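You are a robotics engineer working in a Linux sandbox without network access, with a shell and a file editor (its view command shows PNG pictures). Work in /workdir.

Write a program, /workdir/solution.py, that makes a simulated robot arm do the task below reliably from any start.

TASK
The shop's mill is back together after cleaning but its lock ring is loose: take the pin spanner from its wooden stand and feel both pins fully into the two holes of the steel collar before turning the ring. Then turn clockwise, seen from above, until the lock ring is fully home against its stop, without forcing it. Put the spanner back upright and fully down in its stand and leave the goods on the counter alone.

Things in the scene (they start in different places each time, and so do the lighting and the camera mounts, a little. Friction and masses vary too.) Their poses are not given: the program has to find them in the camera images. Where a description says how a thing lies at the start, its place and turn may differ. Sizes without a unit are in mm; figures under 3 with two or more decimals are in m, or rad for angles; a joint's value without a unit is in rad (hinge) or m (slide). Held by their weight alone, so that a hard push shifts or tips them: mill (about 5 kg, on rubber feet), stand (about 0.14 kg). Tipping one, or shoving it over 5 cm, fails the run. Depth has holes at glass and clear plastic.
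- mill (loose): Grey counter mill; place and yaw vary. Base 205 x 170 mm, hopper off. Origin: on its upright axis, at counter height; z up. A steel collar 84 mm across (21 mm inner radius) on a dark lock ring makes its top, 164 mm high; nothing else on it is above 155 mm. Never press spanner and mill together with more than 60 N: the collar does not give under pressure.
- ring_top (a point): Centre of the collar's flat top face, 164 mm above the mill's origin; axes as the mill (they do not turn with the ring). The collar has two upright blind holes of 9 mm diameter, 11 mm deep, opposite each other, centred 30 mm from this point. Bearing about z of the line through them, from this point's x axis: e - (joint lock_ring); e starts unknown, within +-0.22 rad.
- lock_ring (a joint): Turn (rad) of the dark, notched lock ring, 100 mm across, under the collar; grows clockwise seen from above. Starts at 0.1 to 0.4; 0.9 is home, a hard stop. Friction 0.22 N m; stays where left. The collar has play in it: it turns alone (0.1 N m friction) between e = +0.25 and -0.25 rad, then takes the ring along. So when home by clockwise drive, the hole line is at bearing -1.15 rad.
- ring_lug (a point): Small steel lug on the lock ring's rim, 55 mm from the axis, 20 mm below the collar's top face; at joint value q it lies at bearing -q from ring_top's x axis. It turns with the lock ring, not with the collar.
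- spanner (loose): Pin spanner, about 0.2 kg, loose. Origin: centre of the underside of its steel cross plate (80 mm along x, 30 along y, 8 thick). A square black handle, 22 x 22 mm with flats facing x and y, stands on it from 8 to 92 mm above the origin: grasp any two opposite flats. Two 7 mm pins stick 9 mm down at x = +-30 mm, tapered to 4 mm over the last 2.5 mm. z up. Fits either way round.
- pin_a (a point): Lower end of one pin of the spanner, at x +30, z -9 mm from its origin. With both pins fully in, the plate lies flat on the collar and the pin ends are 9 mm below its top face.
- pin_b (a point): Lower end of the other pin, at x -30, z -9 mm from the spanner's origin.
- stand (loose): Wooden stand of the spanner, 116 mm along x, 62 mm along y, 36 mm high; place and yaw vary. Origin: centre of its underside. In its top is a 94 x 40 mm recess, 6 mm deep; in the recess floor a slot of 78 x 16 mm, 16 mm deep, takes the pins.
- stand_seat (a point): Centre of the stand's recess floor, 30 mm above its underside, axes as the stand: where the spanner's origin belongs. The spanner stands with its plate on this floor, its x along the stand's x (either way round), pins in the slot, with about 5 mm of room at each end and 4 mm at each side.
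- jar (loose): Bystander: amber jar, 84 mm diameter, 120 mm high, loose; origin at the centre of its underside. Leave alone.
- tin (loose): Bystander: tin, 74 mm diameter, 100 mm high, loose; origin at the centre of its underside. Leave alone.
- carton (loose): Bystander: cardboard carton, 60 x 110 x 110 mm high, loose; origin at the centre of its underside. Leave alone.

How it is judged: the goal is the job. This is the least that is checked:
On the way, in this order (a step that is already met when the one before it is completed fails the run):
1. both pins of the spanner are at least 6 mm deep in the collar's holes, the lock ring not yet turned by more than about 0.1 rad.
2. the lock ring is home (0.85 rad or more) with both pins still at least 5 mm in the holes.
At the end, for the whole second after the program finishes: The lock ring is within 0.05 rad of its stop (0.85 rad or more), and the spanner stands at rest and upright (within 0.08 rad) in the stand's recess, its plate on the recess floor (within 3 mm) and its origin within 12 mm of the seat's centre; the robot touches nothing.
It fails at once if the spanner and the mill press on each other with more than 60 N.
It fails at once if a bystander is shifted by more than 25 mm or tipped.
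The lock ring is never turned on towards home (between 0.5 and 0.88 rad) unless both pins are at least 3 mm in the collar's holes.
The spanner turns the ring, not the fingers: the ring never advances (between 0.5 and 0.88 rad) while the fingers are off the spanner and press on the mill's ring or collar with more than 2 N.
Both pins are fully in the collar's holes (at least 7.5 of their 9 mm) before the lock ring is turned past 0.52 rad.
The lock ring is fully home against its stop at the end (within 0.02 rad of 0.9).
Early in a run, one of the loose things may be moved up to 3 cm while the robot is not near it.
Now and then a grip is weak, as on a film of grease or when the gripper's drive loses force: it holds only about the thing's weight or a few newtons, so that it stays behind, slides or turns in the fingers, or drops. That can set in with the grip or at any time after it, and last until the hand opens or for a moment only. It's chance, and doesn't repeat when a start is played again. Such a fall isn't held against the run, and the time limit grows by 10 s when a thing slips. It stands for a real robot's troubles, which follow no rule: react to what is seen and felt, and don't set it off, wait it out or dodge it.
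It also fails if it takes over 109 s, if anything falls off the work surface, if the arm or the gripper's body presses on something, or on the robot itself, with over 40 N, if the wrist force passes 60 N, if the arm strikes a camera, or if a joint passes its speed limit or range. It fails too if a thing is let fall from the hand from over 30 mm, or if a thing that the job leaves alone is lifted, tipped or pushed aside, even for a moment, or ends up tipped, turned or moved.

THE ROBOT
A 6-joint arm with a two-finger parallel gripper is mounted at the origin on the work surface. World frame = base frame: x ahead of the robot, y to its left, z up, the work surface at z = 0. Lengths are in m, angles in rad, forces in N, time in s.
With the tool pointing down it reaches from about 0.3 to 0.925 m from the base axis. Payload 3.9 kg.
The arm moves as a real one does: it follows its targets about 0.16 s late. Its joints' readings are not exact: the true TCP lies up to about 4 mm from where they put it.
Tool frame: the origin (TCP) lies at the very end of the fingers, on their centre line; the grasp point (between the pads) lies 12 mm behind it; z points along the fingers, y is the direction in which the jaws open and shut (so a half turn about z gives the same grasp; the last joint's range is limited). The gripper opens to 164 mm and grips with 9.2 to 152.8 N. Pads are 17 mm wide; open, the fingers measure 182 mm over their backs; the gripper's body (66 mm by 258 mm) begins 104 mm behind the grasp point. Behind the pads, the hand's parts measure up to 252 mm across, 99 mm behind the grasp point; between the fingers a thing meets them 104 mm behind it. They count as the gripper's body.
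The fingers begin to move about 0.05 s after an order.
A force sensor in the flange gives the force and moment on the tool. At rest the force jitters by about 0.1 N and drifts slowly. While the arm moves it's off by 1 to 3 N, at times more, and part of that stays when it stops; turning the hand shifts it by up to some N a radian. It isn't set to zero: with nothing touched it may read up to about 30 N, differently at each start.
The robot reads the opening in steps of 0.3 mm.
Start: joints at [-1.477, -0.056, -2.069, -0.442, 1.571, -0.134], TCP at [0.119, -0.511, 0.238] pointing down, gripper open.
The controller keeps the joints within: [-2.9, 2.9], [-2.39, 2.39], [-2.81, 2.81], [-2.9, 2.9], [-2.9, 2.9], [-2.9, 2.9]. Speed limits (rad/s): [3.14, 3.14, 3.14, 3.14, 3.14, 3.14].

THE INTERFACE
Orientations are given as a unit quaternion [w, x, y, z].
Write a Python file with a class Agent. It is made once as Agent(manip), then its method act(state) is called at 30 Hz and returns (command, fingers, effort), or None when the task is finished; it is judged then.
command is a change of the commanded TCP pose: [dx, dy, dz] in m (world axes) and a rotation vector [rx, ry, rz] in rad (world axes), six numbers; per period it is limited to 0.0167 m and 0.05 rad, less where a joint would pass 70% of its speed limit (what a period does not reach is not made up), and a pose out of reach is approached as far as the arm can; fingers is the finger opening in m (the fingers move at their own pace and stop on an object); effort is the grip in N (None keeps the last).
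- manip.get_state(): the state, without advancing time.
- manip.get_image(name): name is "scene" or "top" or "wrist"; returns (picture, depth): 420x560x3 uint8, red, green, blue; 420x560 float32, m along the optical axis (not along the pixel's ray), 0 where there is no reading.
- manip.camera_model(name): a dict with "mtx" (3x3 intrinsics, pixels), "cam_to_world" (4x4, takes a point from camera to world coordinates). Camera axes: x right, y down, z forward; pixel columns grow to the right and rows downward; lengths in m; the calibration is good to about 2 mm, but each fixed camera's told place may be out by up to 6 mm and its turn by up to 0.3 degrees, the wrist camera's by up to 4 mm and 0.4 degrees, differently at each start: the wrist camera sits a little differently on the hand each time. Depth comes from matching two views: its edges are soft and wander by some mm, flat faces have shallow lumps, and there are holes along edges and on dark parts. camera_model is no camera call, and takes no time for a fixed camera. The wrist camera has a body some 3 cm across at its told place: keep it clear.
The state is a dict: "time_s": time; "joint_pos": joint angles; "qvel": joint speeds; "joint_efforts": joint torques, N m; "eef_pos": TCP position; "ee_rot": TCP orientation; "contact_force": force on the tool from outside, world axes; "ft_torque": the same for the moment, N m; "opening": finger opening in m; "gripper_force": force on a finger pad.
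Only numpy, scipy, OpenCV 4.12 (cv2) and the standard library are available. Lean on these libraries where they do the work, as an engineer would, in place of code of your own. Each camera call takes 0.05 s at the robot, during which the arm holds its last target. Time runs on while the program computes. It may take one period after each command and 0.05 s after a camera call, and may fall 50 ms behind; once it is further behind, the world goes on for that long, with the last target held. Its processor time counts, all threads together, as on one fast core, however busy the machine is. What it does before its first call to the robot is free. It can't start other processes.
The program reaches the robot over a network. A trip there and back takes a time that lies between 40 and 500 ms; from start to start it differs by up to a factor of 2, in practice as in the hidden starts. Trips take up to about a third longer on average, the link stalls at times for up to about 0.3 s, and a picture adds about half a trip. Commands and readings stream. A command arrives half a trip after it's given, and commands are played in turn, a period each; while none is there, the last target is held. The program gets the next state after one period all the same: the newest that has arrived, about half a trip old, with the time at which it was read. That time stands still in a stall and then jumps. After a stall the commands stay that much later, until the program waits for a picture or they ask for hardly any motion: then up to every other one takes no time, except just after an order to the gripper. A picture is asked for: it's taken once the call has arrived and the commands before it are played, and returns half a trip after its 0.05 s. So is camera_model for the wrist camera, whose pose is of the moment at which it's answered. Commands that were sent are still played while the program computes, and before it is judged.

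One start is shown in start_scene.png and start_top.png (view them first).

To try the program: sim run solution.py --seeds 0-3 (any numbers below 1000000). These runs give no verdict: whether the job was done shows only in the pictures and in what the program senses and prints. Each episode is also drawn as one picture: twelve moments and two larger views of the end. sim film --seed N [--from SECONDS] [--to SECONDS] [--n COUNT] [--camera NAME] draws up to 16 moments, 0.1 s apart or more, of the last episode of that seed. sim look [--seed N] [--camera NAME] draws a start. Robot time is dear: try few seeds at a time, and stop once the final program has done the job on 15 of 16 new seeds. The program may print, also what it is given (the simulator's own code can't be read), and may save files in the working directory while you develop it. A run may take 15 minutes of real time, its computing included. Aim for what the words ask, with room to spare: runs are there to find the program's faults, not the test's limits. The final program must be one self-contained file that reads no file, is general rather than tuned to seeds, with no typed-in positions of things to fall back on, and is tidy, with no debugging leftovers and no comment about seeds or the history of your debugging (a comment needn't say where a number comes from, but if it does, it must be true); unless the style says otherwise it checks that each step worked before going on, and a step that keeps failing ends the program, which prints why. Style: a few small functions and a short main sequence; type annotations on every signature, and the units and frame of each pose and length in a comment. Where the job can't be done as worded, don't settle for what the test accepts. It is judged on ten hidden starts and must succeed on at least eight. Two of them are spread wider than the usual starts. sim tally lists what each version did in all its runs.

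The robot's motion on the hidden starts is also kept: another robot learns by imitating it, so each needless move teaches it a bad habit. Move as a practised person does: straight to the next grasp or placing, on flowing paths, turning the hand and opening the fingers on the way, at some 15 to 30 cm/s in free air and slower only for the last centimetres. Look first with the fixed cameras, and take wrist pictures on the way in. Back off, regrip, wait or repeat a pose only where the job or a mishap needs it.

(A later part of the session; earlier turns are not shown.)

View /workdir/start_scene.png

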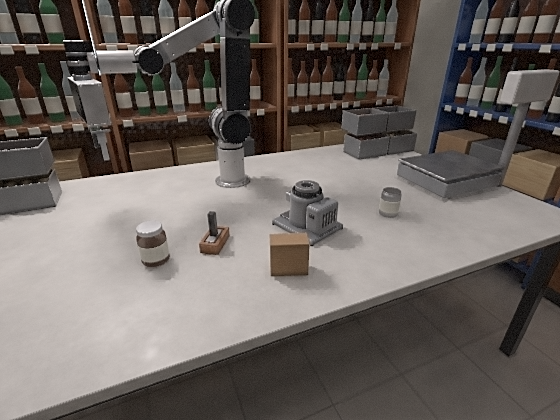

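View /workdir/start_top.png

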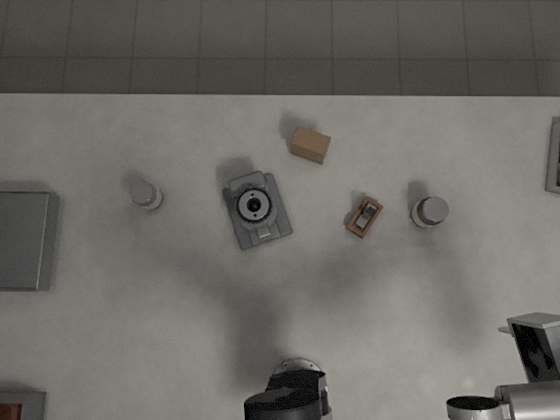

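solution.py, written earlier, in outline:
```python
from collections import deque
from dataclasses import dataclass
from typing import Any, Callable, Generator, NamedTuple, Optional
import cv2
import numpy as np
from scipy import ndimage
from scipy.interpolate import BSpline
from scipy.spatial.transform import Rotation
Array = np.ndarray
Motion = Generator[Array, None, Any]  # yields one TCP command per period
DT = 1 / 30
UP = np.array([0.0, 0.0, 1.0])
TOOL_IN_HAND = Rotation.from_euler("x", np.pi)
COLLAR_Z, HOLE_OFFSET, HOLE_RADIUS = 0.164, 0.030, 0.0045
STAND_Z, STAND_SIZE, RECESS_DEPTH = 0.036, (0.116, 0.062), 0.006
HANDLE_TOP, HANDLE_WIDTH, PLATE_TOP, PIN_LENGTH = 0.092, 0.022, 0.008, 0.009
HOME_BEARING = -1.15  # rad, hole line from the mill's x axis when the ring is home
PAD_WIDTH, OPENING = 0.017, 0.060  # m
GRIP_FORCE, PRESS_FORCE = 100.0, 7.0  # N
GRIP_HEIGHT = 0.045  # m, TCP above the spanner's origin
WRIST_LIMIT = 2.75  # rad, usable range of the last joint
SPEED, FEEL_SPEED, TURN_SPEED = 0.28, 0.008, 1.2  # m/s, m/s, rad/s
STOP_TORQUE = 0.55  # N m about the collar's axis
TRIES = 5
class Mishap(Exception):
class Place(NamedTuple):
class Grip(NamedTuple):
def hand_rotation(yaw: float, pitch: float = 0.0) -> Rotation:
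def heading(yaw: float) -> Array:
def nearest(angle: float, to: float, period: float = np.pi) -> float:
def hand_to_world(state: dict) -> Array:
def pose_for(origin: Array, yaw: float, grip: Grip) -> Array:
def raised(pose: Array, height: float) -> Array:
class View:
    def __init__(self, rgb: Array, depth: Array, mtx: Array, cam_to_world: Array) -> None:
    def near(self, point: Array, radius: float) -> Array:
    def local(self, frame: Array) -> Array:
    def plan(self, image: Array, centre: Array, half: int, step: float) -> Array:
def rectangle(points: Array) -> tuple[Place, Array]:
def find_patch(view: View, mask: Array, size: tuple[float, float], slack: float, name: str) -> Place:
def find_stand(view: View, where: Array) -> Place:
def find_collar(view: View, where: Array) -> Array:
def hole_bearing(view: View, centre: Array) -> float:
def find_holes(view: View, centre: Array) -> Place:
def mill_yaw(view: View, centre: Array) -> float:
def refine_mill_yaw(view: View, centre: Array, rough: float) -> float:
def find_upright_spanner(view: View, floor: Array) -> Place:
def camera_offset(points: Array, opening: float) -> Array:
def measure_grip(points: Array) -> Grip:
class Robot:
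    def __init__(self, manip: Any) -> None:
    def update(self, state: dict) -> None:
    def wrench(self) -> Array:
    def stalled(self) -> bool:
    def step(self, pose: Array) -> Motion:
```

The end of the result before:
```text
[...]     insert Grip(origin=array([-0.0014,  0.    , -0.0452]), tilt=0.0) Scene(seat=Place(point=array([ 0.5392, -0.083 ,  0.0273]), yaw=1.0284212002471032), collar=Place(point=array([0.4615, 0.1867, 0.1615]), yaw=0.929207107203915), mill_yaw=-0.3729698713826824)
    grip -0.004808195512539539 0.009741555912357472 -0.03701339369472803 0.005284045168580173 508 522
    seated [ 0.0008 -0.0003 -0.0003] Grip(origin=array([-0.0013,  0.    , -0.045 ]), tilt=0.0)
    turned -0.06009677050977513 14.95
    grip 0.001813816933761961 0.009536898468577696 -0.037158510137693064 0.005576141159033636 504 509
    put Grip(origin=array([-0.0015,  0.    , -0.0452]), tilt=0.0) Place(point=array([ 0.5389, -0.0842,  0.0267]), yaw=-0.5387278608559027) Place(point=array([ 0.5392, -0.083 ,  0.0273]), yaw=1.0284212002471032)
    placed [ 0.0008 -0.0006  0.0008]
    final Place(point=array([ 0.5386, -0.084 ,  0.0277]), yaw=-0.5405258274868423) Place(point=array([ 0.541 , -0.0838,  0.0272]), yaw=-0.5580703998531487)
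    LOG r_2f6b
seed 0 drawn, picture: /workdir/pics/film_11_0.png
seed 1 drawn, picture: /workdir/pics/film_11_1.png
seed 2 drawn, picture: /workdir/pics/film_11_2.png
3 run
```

```bash
cd /workdir; cat > dev/l.py <<'E'
import sys,pickle;sys.path.insert(0,'/workdir')
from solution import *
np.set_printoptions(precision=2,suppress=True,linewidth=200)
log,pics=pickle.load(open(f'data/r_{sys.argv[1]}.pkl','rb'))
a,b,n=float(sys.argv[2]),float(sys.argv[3]),int(sys.argv[4])
L=[l for l in log if a<=l[0]['time_s']<=b];s0=L[0][0]
for st,p,f in L[::n]:
    H=hand_to_world(st);y=nearest(np.arctan2(H[1,0],H[0,0]),p[3],2*np.pi)
    print('%.2f'%st['time_s'],'tgt',(p[:3]*1e3).round(1),'%.3f'%p[3],'meas',(st['eef_pos']*1e3).round(1),'%.3f'%y,'F',(st['contact_force']-s0['contact_force']).round(1),'T',st['ft_torque']-s0['ft_torque'],'%.1f %.0f'%(st['opening']*1e3,st['gripper_force']))
E
python3 dev/l.py 5e50 9.5 16 4; echo; python3 dev/l.py 681f 10.5 24 3
```

View /workdir/pics/film_11_0.png

```text
9.52 tgt [496.7 247.  223.6] 0.922 meas [488.9 239.4 256.5] 0.916 F [0. 0. 0.] T [0. 0. 0.] 21.9 33
9.65 tgt [496.9 247.1 219.1] 0.923 meas [494.1 244.  241.3] 0.920 F [ 1.4 -1.3 -0.5] T [ 0.01 -0.01  0.  ] 21.9 33
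9.79 tgt [496.9 247.1 219.1] 0.923 meas [496.4 246.  230.5] 0.922 F [0.3 0.3 0.1] T [ 0.   -0.01 -0.01] 21.9 33
9.92 tgt [496.9 247.1 218.8] 0.923 meas [496.8 246.6 223. ] 0.922 F [ 0.6 -0.  -0.3] T [-0.01  0.02 -0.01] 21.9 33
10.06 tgt [496.9 247.1 217.8] 0.923 meas [497.  246.7 220.2] 0.922 F [0.7 0.3 0.1] T [-0.02  0.03  0.  ] 21.9 33
10.19 tgt [496.9 247.1 216.7] 0.923 meas [497.1 246.8 219.8] 0.922 F [0.8 0.3 0.7] T [-0.    0.01 -0.01] 21.9 33
10.32 tgt [496.9 247.1 215.6] 0.923 meas [497.  246.8 218.8] 0.922 F [ 0.8 -0.3  0.7] T [-0.02  0.02  0.  ] 21.9 33
10.45 tgt [496.9 247.1 214.6] 0.923 meas [497.  246.7 217.7] 0.922 F [0.5 0.3 0.1] T [-0.    0.03 -0.01] 21.9 33
10.58 tgt [496.9 247.1 213.5] 0.923 meas [496.9 246.7 216.6] 0.922 F [ 0.6 -0.1  0.5] T [-0.01  0.02 -0.  ] 21.9 33
10.72 tgt [496.9 247.1 212.4] 0.923 meas [496.9 246.7 215.5] 0.922 F [ 0.8 -0.4  1.3] T [-0.01  0.03 -0.  ] 21.9 33
10.85 tgt [496.9 247.1 211.4] 0.923 meas [497.  246.7 214.5] 0.922 F [ 0.6 -0.6  0.8] T [-0.14 -0.05 -0.  ] 21.9 33
10.98 tgt [496.9 247.1 210.3] 0.923 meas [497.  246.6 213.4] 0.922 F [ 1.3 -0.7  0.2] T [-0.19 -0.08 -0.02] 21.9 33
11.12 tgt [496.9 247.1 209.2] 0.923 meas [497.  246.6 212.3] 0.922 F [ 0.4 -1.3 -0.1] T [-0.22 -0.1  -0.  ] 21.9 33
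11.26 tgt [496.9 247.1 208.2] 0.923 meas [497.  246.6 211.2] 0.922 F [ 0.4 -1.4  0.2] T [-0.23 -0.09  0.01] 21.9 33
11.39 tgt [496.9 247.1 207.6] 0.923 meas [497.  246.6 210.1] 0.922 F [ 0.6 -1.   0.4] T [-0.23 -0.12 -0.  ] 21.9 33
11.53 tgt [496.9 247.1 207.3] 0.923 meas [497.  246.6 209. ] 0.922 F [ 0.9 -0.9  0.1] T [-0.24 -0.14 -0.  ] 21.9 33
11.65 tgt [496.9 247.1 206.9] 0.923 meas [497.  246.7 208.4] 0.922 F [ 1.1 -0.4  2.1] T [-0.18 -0.1  -0.02] 21.9 33
11.78 tgt [496.9 247.1 206.6] 0.923 meas [497.3 246.7 208.3] 0.922 F [ 1.5 -0.8  3.9] T [-0.12  0.01 -0.01] 21.9 33
11.92 tgt [496.9 247.1 206.2] 0.923 meas [497.4 246.8 208.2] 0.923 F [ 1.4 -0.9  6. ] T [-0.1   0.07 -0.01] 21.9 33
12.06 tgt [496.9 247.1 205.8] 0.923 meas [497.3 246.8 207.7] 0.922 F [ 2.1 -0.6  5.6] T [-0.1  -0.17 -0.01] 21.9 33
12.19 tgt [496.9 247.1 205.5] 0.923 meas [497.2 246.7 207.2] 0.922 F [ 2.5 -1.3  5.6] T [-0.24 -0.36 -0.02] 21.9 33
12.32 tgt [496.9 247.1 205.1] 0.923 meas [497.1 246.7 206.7] 0.922 F [ 2.4 -0.9  6. ] T [-0.3  -0.46 -0.02] 21.9 33
12.46 tgt [496.9 247.1 204.8] 0.923 meas [497.1 246.7 206.2] 0.922 F [ 2.4 -1.3  5.9] T [-0.37 -0.52 -0.02] 21.9 33
12.59 tgt [496.9 247.1 204.4] 0.923 meas [497.  246.6 205.8] 0.922 F [ 3.  -1.3  6. ] T [-0.41 -0.58 -0.03] 21.9 33
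12.72 tgt [497.  247.1 204.1] 0.923 meas [497.  246.6 205.4] 0.922 F [ 3.2 -1.5  6.1] T [-0.44 -0.6  -0.02] 21.9 33
12.85 tgt [497.1 247.1 203.7] 0.923 meas [497.  246.6 205.1] 0.922 F [ 3.3 -1.7  6.2] T [-0.44 -0.62 -0.03] 21.9 33
12.99 tgt [497.1 247.1 203.4] 0.923 meas [497.  246.6 204.7] 0.922 F [ 3.4 -2.2  6.4] T [-0.46 -0.57 -0.02] 21.9 33
13.12 tgt [497.2 247.1 203. ] 0.923 meas [497.1 246.6 204.3] 0.922 F [ 3.2 -1.9  6.4] T [-0.43 -0.54 -0.01] 21.9 33
13.25 tgt [497.2 247.1 202.6] 0.923 meas [497.1 246.7 203.9] 0.922 F [ 2.8 -1.9  6.2] T [-0.41 -0.49 -0.02] 21.9 33
13.38 tgt [497.3 247.1 202.3] 0.923 meas [497.2 246.7 203.6] 0.922 F [ 2.5 -2.   5.9] T [-0.41 -0.46 -0.01] 21.9 33
13.52 tgt [497.3 247.1 201.9] 0.923 meas [497.2 246.8 203.2] 0.922 F [ 2.  -1.3  6.4] T [-0.39 -0.45 -0.01] 21.9 33
13.65 tgt [497.3 247.1 201.6] 0.923 meas [497.2 246.8 202.9] 0.922 F [ 2.1 -1.8  5.9] T [-0.4  -0.45 -0.01] 21.9 33
13.79 tgt [497.3 247.  201.2] 0.923 meas [497.2 246.8 202.5] 0.922 F [ 2.3 -1.9  6. ] T [-0.36 -0.47 -0.01] 21.9 33

10.53 tgt [ 523.9 -100.6  219.1] -1.419 meas [508.2 -69.8 255.8] -1.416 F [0. 0. 0.] T [0. 0. 0.] 21.6 100
10.63 tgt [ 524.2 -101.1  214.5] -1.419 meas [515.6 -83.1 246.4] -1.418 F [ 0.9  0.5 -0.2] T [-0.08 -0.07 -0.  ] 21.6 100
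10.73 tgt [ 524.2 -101.1  213.8] -1.419 meas [520.2 -92.3 237. ] -1.419 F [ 0.5  0.4 -0.2] T [-0.09 -0.04  0.01] 21.6 100
10.83 tgt [ 524.2 -101.1  213.8] -1.419 meas [522.9 -97.9 228. ] -1.419 F [-0.   1.8  0.2] T [-0.06 -0.05  0.01] 21.6 100
10.93 tgt [ 524.2 -101.1  213.8] -1.419 meas [ 523.9 -100.5  220.6] -1.419 F [ 0.6  0.8 -0. ] T [-0.03 -0.02  0.01] 21.6 100
11.04 tgt [ 524.2 -101.1  213.3] -1.419 meas [ 524.2 -101.3  216.1] -1.419 F [ 0.2  1.  -0.3] T [ 0.01 -0.01  0.01] 21.6 100
11.14 tgt [ 524.2 -101.1  212.5] -1.419 meas [ 524.4 -101.5  215. ] -1.419 F [ 0.6  1.3 -0.3] T [0.03 0.01 0.02] 21.6 100
11.23 tgt [ 524.2 -101.1  211.7] -1.419 meas [ 524.4 -101.5  214.7] -1.419 F [0.3 0.8 0.3] T [ 0.03 -0.01  0.01] 21.6 100
11.33 tgt [ 524.2 -101.1  210.9] -1.419 meas [ 524.4 -101.5  214.5] -1.419 F [0.4 1.2 0.5] T [0.02 0.   0.02] 21.6 100
11.43 tgt [ 524.2 -101.1  210.1] -1.419 meas [ 524.4 -101.5  213.9] -1.419 F [0.9 1.  0.2] T [0.02 0.   0.02] 21.6 100
11.53 tgt [ 524.2 -101.1  209.3] -1.419 meas [ 524.3 -101.5  213. ] -1.419 F [0.9 0.4 0.5] T [ 0.02 -0.    0.02] 21.6 100
11.63 tgt [ 524.2 -101.1  208.5] -1.419 meas [ 524.3 -101.5  212.2] -1.419 F [0.3 1.  0.4] T [ 0.02 -0.01  0.02] 21.6 100
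11.73 tgt [ 524.2 -101.1  207.7] -1.419 meas [ 524.3 -101.5  211.4] -1.419 F [ 0.6  0.8 -0.2] T [ 0.03 -0.01  0.03] 21.6 100
11.83 tgt [ 524.2 -101.1  206.9] -1.419 meas [ 524.3 -101.5  210.6] -1.419 F [0.2 1.  0.9] T [0.13 0.02 0.02] 21.6 100
11.93 tgt [ 524.2 -101.1  206.1] -1.419 meas [ 524.2 -101.5  209.7] -1.419 F [0.6 1.6 0.7] T [0.36 0.04 0.05] 21.6 100
12.04 tgt [ 524.2 -101.1  205.3] -1.419 meas [ 524.2 -101.5  208.8] -1.419 F [0.9 1.9 0.7] T [0.45 0.04 0.07] 21.6 100
12.13 tgt [ 524.2 -101.1  204.5] -1.419 meas [ 524.2 -101.5  208.1] -1.419 F [0.2 2.2 0.6] T [0.48 0.06 0.06] 21.6 100
12.23 tgt [ 524.2 -101.1  203.7] -1.419 meas [ 524.2 -101.5  207.3] -1.419 F [-0.1  3.   0.9] T [0.51 0.07 0.06] 21.6 100
12.33 tgt [ 524.2 -101.1  202.9] -1.419 meas [ 524.2 -101.4  206.5] -1.419 F [0.4 2.1 1.1] T [0.53 0.08 0.06] 21.6 100
12.43 tgt [ 524.2 -101.1  202.4] -1.419 meas [ 524.2 -101.5  205.7] -1.419 F [-0.2  2.2  1.4] T [0.55 0.1  0.06] 21.6 100
12.53 tgt [ 524.2 -101.1  202.2] -1.419 meas [ 524.3 -101.5  204.9] -1.419 F [-0.2  2.9  1.5] T [0.59 0.1  0.08] 21.6 100
12.63 tgt [ 524.2 -101.1  201.9] -1.419 meas [ 524.2 -101.5  204.1] -1.419 F [-0.3  3.4  1.9] T [0.59 0.11 0.07] 21.6 100
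12.72 tgt [ 524.2 -101.   201.6] -1.419 meas [ 524.6 -101.6  204. ] -1.419 F [-3.5  4.2  9. ] T [1.  1.1 0.1] 21.6 100
13.29 tgt [ 524.2 -101.   201.6] -1.426 meas [ 525.2 -101.7  203.8] -1.419 F [-9.5  6.5 20.1] T [1.74 3.2  0.13] 21.6 100
13.39 tgt [ 524.1 -101.   201.6] -1.452 meas [ 525.2 -101.7  203.9] -1.419 F [-9.4  6.5 20. ] T [1.74 3.21 0.13] 21.6 100
13.50 tgt [ 524.  -101.   201.6] -1.499 meas [ 525.2 -101.7  203.9] -1.419 F [-9.5  6.3 20.2] T [1.75 3.22 0.13] 21.6 100
13.60 tgt [ 523.9 -101.   201.6] -1.565 meas [ 525.2 -101.7  203.8] -1.420 F [-9.4  6.2 20.2] T [1.73 3.25 0.14] 21.6 100
13.69 tgt [ 523.8 -101.   201.6] -1.635 meas [ 525.2 -101.7  203.8] -1.431 F [-9.4  6.2 20.1] T [1.66 3.32 0.15] 21.6 100
13.79 tgt [ 523.7 -101.   201.6] -1.705 meas [ 525.2 -101.7  203.8] -1.458 F [-10.1   5.6  21. ] T [1.53 3.65 0.16] 21.6 100
13.90 tgt [ 523.5 -101.   201.6] -1.775 meas [ 525.2 -101.7  203.8] -1.509 F [-12.5   5.4  23.7] T [1.44 4.15 0.15] 21.6 100
13.99 tgt [ 523.3 -101.   201.6] -1.845 meas [ 525.1 -101.8  203.8] -1.566 F [-13.3   5.2  26.6] T [1.59 4.65 0.19] 21.6 100
14.09 tgt [ 522.9 -100.9  201.6] -1.915 meas [ 525.  -101.8  203.7] -1.633 F [-15.5   6.3  28.5] T [1.71 5.08 0.17] 21.6 100
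14.20 tgt [ 522.6 -100.9  201.6] -1.985 meas [ 524.9 -101.7  203.7] -1.708 F [-15.8   5.9  29.6] T [1.71 5.25 0.19] 21.6 100
14.30 tgt [ 522.2 -100.8  201.6] -2.055 meas [ 524.7 -101.7  203.7] -1.777 F [-15.6   6.1  27.9] T [1.96 4.9  0.34] 21.6 100
14.39 tgt [ 521.8 -100.8  201.6] -2.115 meas [ 524.5 -101.6  203.7] -1.841 F [-15.3   5.9  27.9] T [1.91 4.69 0.34] 21.6 100
14.49 tgt [ 521.6 -100.7  201.6] -2.161 meas [ 524.3 -101.5  203.7] -1.911 F [-13.9   6.7  26. ] T [1.75 4.3  0.34] 21.6 100
14.59 tgt [ 521.3 -100.7  201.6] -2.197 meas [ 524.  -101.5  203.8] -1.981 F [-12.2   6.6  24.4] T [1.76 3.75 0.35] 21.6 100
14.70 tgt [ 521.2 -100.7  201.6] -2.225 meas [ 523.7 -101.4  203.8] -2.054 F [-9.8  5.4 23.1] T [1.66 3.16 0.35] 21.6 100
14.79 tgt [ 521.2 -100.6  201.6] -2.246 meas [ 523.5 -101.4  203.8] -2.107 F [-8.4  4.6 21.9] T [1.56 2.69 0.34] 21.6 100
14.89 tgt [ 521.1 -100.6  201.6] -2.262 meas [ 523.3 -101.3  203.8] -2.154 F [-7.7  4.7 20.7] T [1.47 2.25 0.33] 21.6 100
14.99 tgt [ 521.1 -100.6  201.6] -2.275 meas [ 523.2 -101.3  203.8] -2.190 F [-6.7  4.2 20.2] T [1.4  1.94 0.36] 21.6 100
15.10 tgt [ 521.1 -100.6  201.6] -2.284 meas [ 523.1 -101.2  203.8] -2.221 F [-7.   3.2 20.1] T [1.35 1.83 0.35] 21.6 100
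15.19 tgt [ 521.1 -100.6  201.6] -2.293 meas [ 523.  -101.2  203.8] -2.241 F [-6.9  4.2 19. ] T [1.35 1.83 0.33] 21.6 100
15.29 tgt [ 521.1 -100.6  201.6] -2.301 meas [ 523.  -101.2  203.8] -2.258 F [-7.3  4.9 19.1] T [1.37 1.87 0.34] 21.6 100
15.39 tgt [ 521.1 -100.6  201.6] -2.309 meas [ 523.  -101.2  203.8] -2.271 F [-7.1  4.4 19.8] T [1.37 1.95 0.34] 21.6 100
15.49 tgt [ 521.1 -100.6  201.6] -2.317 meas [ 522.9 -101.2  203.8] -2.281 F [-7.2  4.3 19.9] T [1.38 1.99 0.33] 21.6 100
15.59 tgt [ 521.  -100.6  201.6] -2.325 meas [ 522.9 -101.2  203.8] -2.290 F [-7.9  4.4 19.5] T [1.4  2.03 0.33] 21.6 100
15.69 tgt [ 521.  -100.5  201.6] -2.333 meas [ 522.9 -101.2  203.8] -2.298 F [-7.8  4.7 19.6] T [1.41 2.08 0.33] 21.6 100
15.80 tgt [ 521.  -100.5  201.6] -2.341 meas [ 522.9 -101.2  203.8] -2.307 F [-8.1  4.9 19.5] T [1.43 2.11 0.33] 21.6 100
15.89 tgt [ 521.  -100.5  201.6] -2.349 meas [ 522.9 -101.2  203.8] -2.314 F [-8.8  4.9 19.5] T [1.44 2.14 0.32] 21.6 100
15.99 tgt [ 521.  -100.5  201.6] -2.357 meas [ 522.8 -101.2  203.8] -2.322 F [-8.8  4.5 20.2] T [1.45 2.19 0.32] 21.6 100
16.09 tgt [ 521.  -100.5  201.6] -2.365 meas [ 522.9 -101.1  203.8] -2.330 F [-8.8  4.6 20.3] T [1.54 2.14 0.41] 21.6 100
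16.19 tgt [ 521.  -100.5  201.6] -2.373 meas [ 522.9 -101.1  203.8] -2.338 F [-9.1  5.3 20.9] T [1.66 2.32 0.57] 21.6 100
16.29 tgt [ 521.  -100.5  201.6] -2.381 meas [ 522.8 -101.   203.8] -2.345 F [-10.1   6.5  22. ] T [1.81 2.71 0.69] 21.6 100
16.39 tgt [ 521.  -100.5  201.6] -2.363 meas [ 522.8 -101.   203.8] -2.353 F [-10.9   6.8  22.2] T [1.98 2.94 0.86] 21.6 100
16.49 tgt [ 521.  -100.5  201.6] -2.332 meas [ 522.8 -100.9  203.8] -2.360 F [-12.    6.9  22.9] T [2.01 3.17 1.1 ] 21.6 100
16.59 tgt [ 521.1 -100.6  201.6] -2.313 meas [ 522.7 -100.9  203.8] -2.367 F [-12.3   7.3  23.3] T [2.05 3.35 1.35] 21.6 100
16.69 tgt [ 521.1 -100.5  203.6] -2.310 meas [ 522.7 -100.9  203.8] -2.369 F [-12.1   7.3  23.6] T [2.1  3.31 1.38] 21.6 100
16.79 tgt [520.8 -99.8 211.6] -2.309 meas [ 522.8 -100.8  203.8] -2.354 F [-11.5   7.1  22.6] T [2.15 3.07 0.61] 21.6 100
16.88 tgt [519.6 -96.  224.9] -2.303 meas [ 522.8 -100.8  203.8] -2.337 F [-8.5  6.  20.7] T [1.75 2.17 0.16] 21.6 100
16.99 tgt [516.1 -84.4 240.7] -2.284 meas [ 522.8 -100.9  203.9] -2.318 F [-3.2  2.4 14.8] T [0.82 0.53 0.06] 21.6 100
17.09 tgt [509.4 -62.8 253.2] -2.249 meas [ 520.8 -100.5  204.7] -2.313 F [ 1.9  2.2 -4.2] T [ 0.39 -1.49  0.21] 21.6 100
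17.19 tgt [501.3 -36.8 259.5] -2.207 meas [520.2 -99.8 212.6] -2.310 F [-1.6  1.  -2.3] T [-0.11 -0.11  0.08] 21.6 100
17.29 tgt [493.  -10.1 261.6] -2.163 meas [518.1 -95.1 224.7] -2.302 F [-1.4 -2.2 -1.5] T [-0.24 -0.09  0.08] 21.6 100
17.38 tgt [484.8  16.6 261.6] -2.120 meas [515.1 -84.1 238. ] -2.283 F [-2.2 -2.5 -1.7] T [-0.27 -0.12  0.09] 21.6 100
17.49 tgt [476.5  43.4 261.6] -2.077 meas [508.9 -62.4 250.8] -2.247 F [-2.2 -1.2 -0.8] T [-0.09  0.08  0.09] 21.6 100
17.60 tgt [468.2  70.1 261.6] -2.033 meas [501.7 -35.7 259. ] -2.203 F [-2.5  0.3  1.9] T [-0.04 -0.06  0.08] 21.6 100
17.70 tgt [459.9  96.9 261.6] -1.990 meas [493.6  -9.4 261.5] -2.161 F [-1.   2.6 -0.5] T [ 0.01 -0.01  0.06] 21.6 100
17.79 tgt [451.6 123.6 261.6] -1.946 meas [486.   15.1 262. ] -2.121 F [-1.3 -0.1 -0.2] T [ 0.   -0.01  0.08] 21.6 100
17.89 tgt [443.3 150.4 261.6] -1.903 meas [477.7  41.8 262.2] -2.078 F [-0.2  1.8  1.3] T [ 0.01 -0.02  0.06] 21.6 100
17.98 tgt [435.  177.1 261.6] -1.859 meas [470.2  66.3 262.2] -2.038 F [-1.9  0.2 -0.4] T [ 0.01 -0.02  0.06] 21.6 100
18.09 tgt [426.7 203.8 261.2] -1.816 meas [461.3  95.3 262.2] -1.991 F [ 0.8 -0.6  0.3] T [ 0.01 -0.01  0.07] 21.6 100
18.19 tgt [419.1 228.7 258.2] -1.775 meas [453.1 122.1 262.2] -1.947 F [0.1 0.6 1.9] T [-0.   -0.01  0.06] 21.6 100
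18.29 tgt [412.5 249.9 251.7] -1.741 meas [444.7 148.8 262.2] -1.904 F [-0.1  0.5 -0.8] T [ 0.03 -0.05  0.07] 21.6 100
18.38 tgt [407.4 266.4 241.7] -1.714 meas [436.1 173.1 261.4] -1.864 F [-0.5 -0.1  0.6] T [0.   0.02 0.06] 21.6 100
18.49 tgt [404.  277.4 229.3] -1.696 meas [427.2 201.5 260.3] -1.818 F [-2.4  1.6  1.9] T [0.09 0.01 0.04] 21.6 100
18.59 tgt [402.1 283.3 216.9] -1.687 meas [419.9 225.8 257.2] -1.778 F [-1.8  2.1 -0.1] T [0.1  0.08 0.06] 21.6 100
18.69 tgt [401.4 285.7 206.4] -1.683 meas [414.3 246.9 251.8] -1.744 F [-0.2  0.6  2.4] T [0.15 0.02 0.05] 21.6 100
18.80 tgt [401.1 286.5 198.9] -1.681 meas [408.8 264.3 241.1] -1.716 F [-0.1  2.1  1.2] T [0.17 0.04 0.06] 21.6 100
18.89 tgt [401.1 286.6 194.6] -1.681 meas [405.6 274.2 230.1] -1.700 F [-1.7  1.4  1.7] T [0.15 0.04 0.04] 21.6 100
18.99 tgt [401.1 286.6 194. ] -1.681 meas [403.4 280.6 218.3] -1.689 F [-1.2  1.7 -0.5] T [0.1  0.03 0.05] 21.6 100
19.09 tgt [401.1 286.6 194. ] -1.681 meas [402.3 283.6 208.1] -1.684 F [-0.3  0.7 -0.6] T [0.06 0.01 0.05] 21.6 100
19.20 tgt [401.1 286.6 194. ] -1.681 meas [401.8 284.9 200.2] -1.683 F [-0.5  0.6 -0.2] T [ 0.03 -0.01  0.04] 21.6 100
19.66 tgt [401.  285.6 192.3] -1.681 meas [401.3 286.1 194.7] -1.681 F [-0.5  0.2  0.5] T [ 0.01 -0.    0.03] 21.6 100
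19.75 tgt [400.4 281.3 185.5] -1.681 meas [401.2 286.2 194.6] -1.681 F [-0.4  0.1  0.2] T [-0.   -0.01  0.04] 21.6 100
19.86 tgt [399.5 274.  173.6] -1.682 meas [401.2 286.2 194.5] -1.681 F [-0.2  0.2  0.2] T [ 0.01 -0.01  0.04] 21.6 100
19.95 tgt [398.3 263.9 156.4] -1.682 meas [401.1 286.2 194.3] -1.681 F [-0.1  0.4  0.9] T [ 0.02 -0.03  0.05] 21.6 100
20.06 tgt [397.  253.6 137.5] -1.683 meas [400.8 284.6 191.2] -1.681 F [-1.9  1.9  1.7] T [ 0.11 -0.02  0.03] 21.6 100
20.16 tgt [396.1 246.3 120.5] -1.683 meas [400.3 280.  183.7] -1.681 F [-0.6  2.4  2.4] T [ 0.09 -0.01  0.04] 21.6 100
20.26 tgt [395.9 244.7 105.3] -1.683 meas [399.5 272.5 171.2] -1.681 F [0.8 2.2 1.4] T [ 0.08 -0.02  0.05] 21.6 100
20.36 tgt [395.9 244.7  93. ] -1.683 meas [398.4 262.9 154.3] -1.682 F [-0.9  0.9  0.2] T [-0.03 -0.02  0.03] 21.6 100
20.46 tgt [395.9 244.7  83.8] -1.683 meas [397.1 254.1 137.3] -1.683 F [ 0.8  0.1 -1.3] T [-0.06  0.    0.04] 21.6 100
20.56 tgt [395.9 244.7  77.9] -1.683 meas [396.3 247.9 121. ] -1.683 F [-0.7 -0.6 -0.1] T [-0.11 -0.    0.03] 21.6 100
20.66 tgt [395.9 244.7  75.7] -1.683 meas [395.9 245.5 106.3] -1.683 F [-0.8 -0.5 -0.6] T [-0.05 -0.01  0.04] 21.6 100
20.74 tgt [395.9 244.7  75.7] -1.683 meas [395.7 244.8  96. ] -1.683 F [-0.8  0.1 -0.5] T [-0.01 -0.01  0.05] 21.6 100
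20.86 tgt [395.9 244.7  75.7] -1.683 meas [395.5 244.5  85.1] -1.683 F [-0.5  0.2 -1. ] T [ 0.01 -0.01  0.04] 21.6 100
20.96 tgt [395.9 244.7  75.4] -1.683 meas [395.5 244.4  79.2] -1.683 F [-0.3  0.9 -0.8] T [ 0.01 -0.    0.04] 21.6 100
21.07 tgt [395.9 244.7  74.6] -1.683 meas [395.7 244.4  76.9] -1.683 F [-0.4  0.3  0.3] T [ 0.01 -0.01  0.03] 21.6 100
21.16 tgt [395.9 244.7  73.8] -1.683 meas [395.9 244.4  76.5] -1.683 F [-0.   0.3  0.1] T [ 0.02 -0.02  0.05] 21.6 100
21.27 tgt [395.9 244.7  73. ] -1.683 meas [396.  244.4  76.3] -1.683 F [0.3 0.4 0.1] T [ 0.01 -0.01  0.04] 21.6 100
21.37 tgt [395.9 244.7  72.2] -1.683 meas [396.  244.4  75.8] -1.683 F [-0.   0.4  0.5] T [0.   0.   0.04] 21.6 100
21.47 tgt [395.9 244.7  71.4] -1.683 meas [396.  244.4  75.1] -1.683 F [-0.5  0.6  0.6] T [ 0.   -0.02  0.03] 21.6 100
21.56 tgt [395.9 244.7  70.6] -1.683 meas [396.  244.3  74.3] -1.683 F [-0.   0.7  0.8] T [ 0.   -0.01  0.04] 21.6 100
21.66 tgt [395.9 244.7  69.8] -1.683 meas [395.9 244.3  73.5] -1.683 F [-0.4  0.8  0.7] T [-0.   -0.01  0.03] 21.6 100
21.76 tgt [395.9 244.7  69. ] -1.683 meas [396.  244.3  72.7] -1.683 F [-0.3  0.9  0.8] T [0.01 0.   0.04] 21.6 100
21.86 tgt [395.9 244.7  68.2] -1.683 meas [396.  244.3  71.9] -1.683 F [-0.5  1.2  1.1] T [-0.   -0.    0.04] 21.6 100
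21.96 tgt [395.9 244.7  67.4] -1.683 meas [396.  244.3  71.1] -1.683 F [-0.8  0.7  0.1] T [ 0.   -0.    0.03] 21.6 100
22.06 tgt [395.9 244.7  67.1] -1.683 meas [395.9 244.3  70.2] -1.683 F [-0.3  0.6  0.1] T [ 0.01 -0.01  0.04] 21.6 100
22.16 tgt [395.9 244.7  66.9] -1.683 meas [396.8 244.7  70.2] -1.683 F [-2.5  0.  12.7] T [-0.28  1.04  0.05] 21.6 100
22.26 tgt [395.9 244.7  66.9] -1.683 meas [397.5 245.   70.2] -1.683 F [-3.7 -0.5 21.1] T [-0.44  1.71  0.06] 21.6 100
22.36 tgt [395.9 244.7  66.9] -1.683 meas [398.2 245.3  70.2] -1.683 F [-5.2 -1.  26.5] T [-0.53  2.15  0.07] 21.6 100
22.47 tgt [395.9 244.7  66.9] -1.683 meas [398.  245.2  69.5] -1.683 F [0.1 0.6 2.9] T [ 0.01 -0.02  0.05] 23.9 0
22.57 tgt [395.9 244.7  68.9] -1.683 meas [396.5 244.5  68. ] -1.683 F [-0.4  1.1  2.2] T [0.   0.02 0.03] 36.3 0
22.66 tgt [395.9 244.7  76.9] -1.683 meas [396.3 244.5  67.7] -1.683 F [-0.4  1.1  2.6] T [ 0.01 -0.    0.03] 49.7 0
22.77 tgt [395.9 244.7  90.9] -1.683 meas [396.1 244.4  67.5] -1.683 F [-0.1  1.2  2.6] T [ 0.02 -0.01  0.04] 58.9 0
22.86 tgt [395.9 244.7 109.2] -1.683 meas [395.7 244.2  67.3] -1.683 F [0.6 1.7 2.3] T [ 0.04 -0.04  0.04] 59.8 0
22.97 tgt [395.9 244.7 125.1] -1.683 meas [394.4 243.7  70. ] -1.683 F [-0.4  1.2  0.5] T [0.01 0.02 0.03] 59.8 0
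23.06 tgt [395.9 244.7 137.9] -1.683 meas [394.7 243.8  78. ] -1.683 F [-0.3  1.1  0.1] T [ 0.03 -0.03  0.04] 59.8 0
23.17 tgt [395.9 244.7 147.5] -1.683 meas [395.  243.9  93.1] -1.683 F [0.6 0.2 0.6] T [ 0.03 -0.02  0.03] 59.8 0
23.26 tgt [395.9 244.7 154. ] -1.683 meas [395.4 244.1 108.2] -1.683 F [-0.5  1.4  1.9] T [ 0.02 -0.03  0.03] 59.8 0
23.37 tgt [395.9 244.7 156.9] -1.683 meas [395.5 244.1 124.8] -1.683 F [-0.8  0.1  2.3] T [ 0.03 -0.03  0.03] 59.8 0
23.46 tgt [395.9 244.7 156.9] -1.683 meas [395.5 244.1 136.3] -1.683 F [-0.8  0.8  2.6] T [ 0.02 -0.01  0.03] 59.8 0
23.56 tgt [395.9 244.7 156.9] -1.683 meas [395.5 244.1 145.9] -1.683 F [-0.8  1.1  1.9] T [ 0.03 -0.02  0.04] 59.8 0
23.66 tgt [395.9 244.7 156.9] -1.683 meas [395.5 244.1 152.5] -1.683 F [-0.8  0.2  2.3] T [ 0.02 -0.01  0.03] 59.8 0
```

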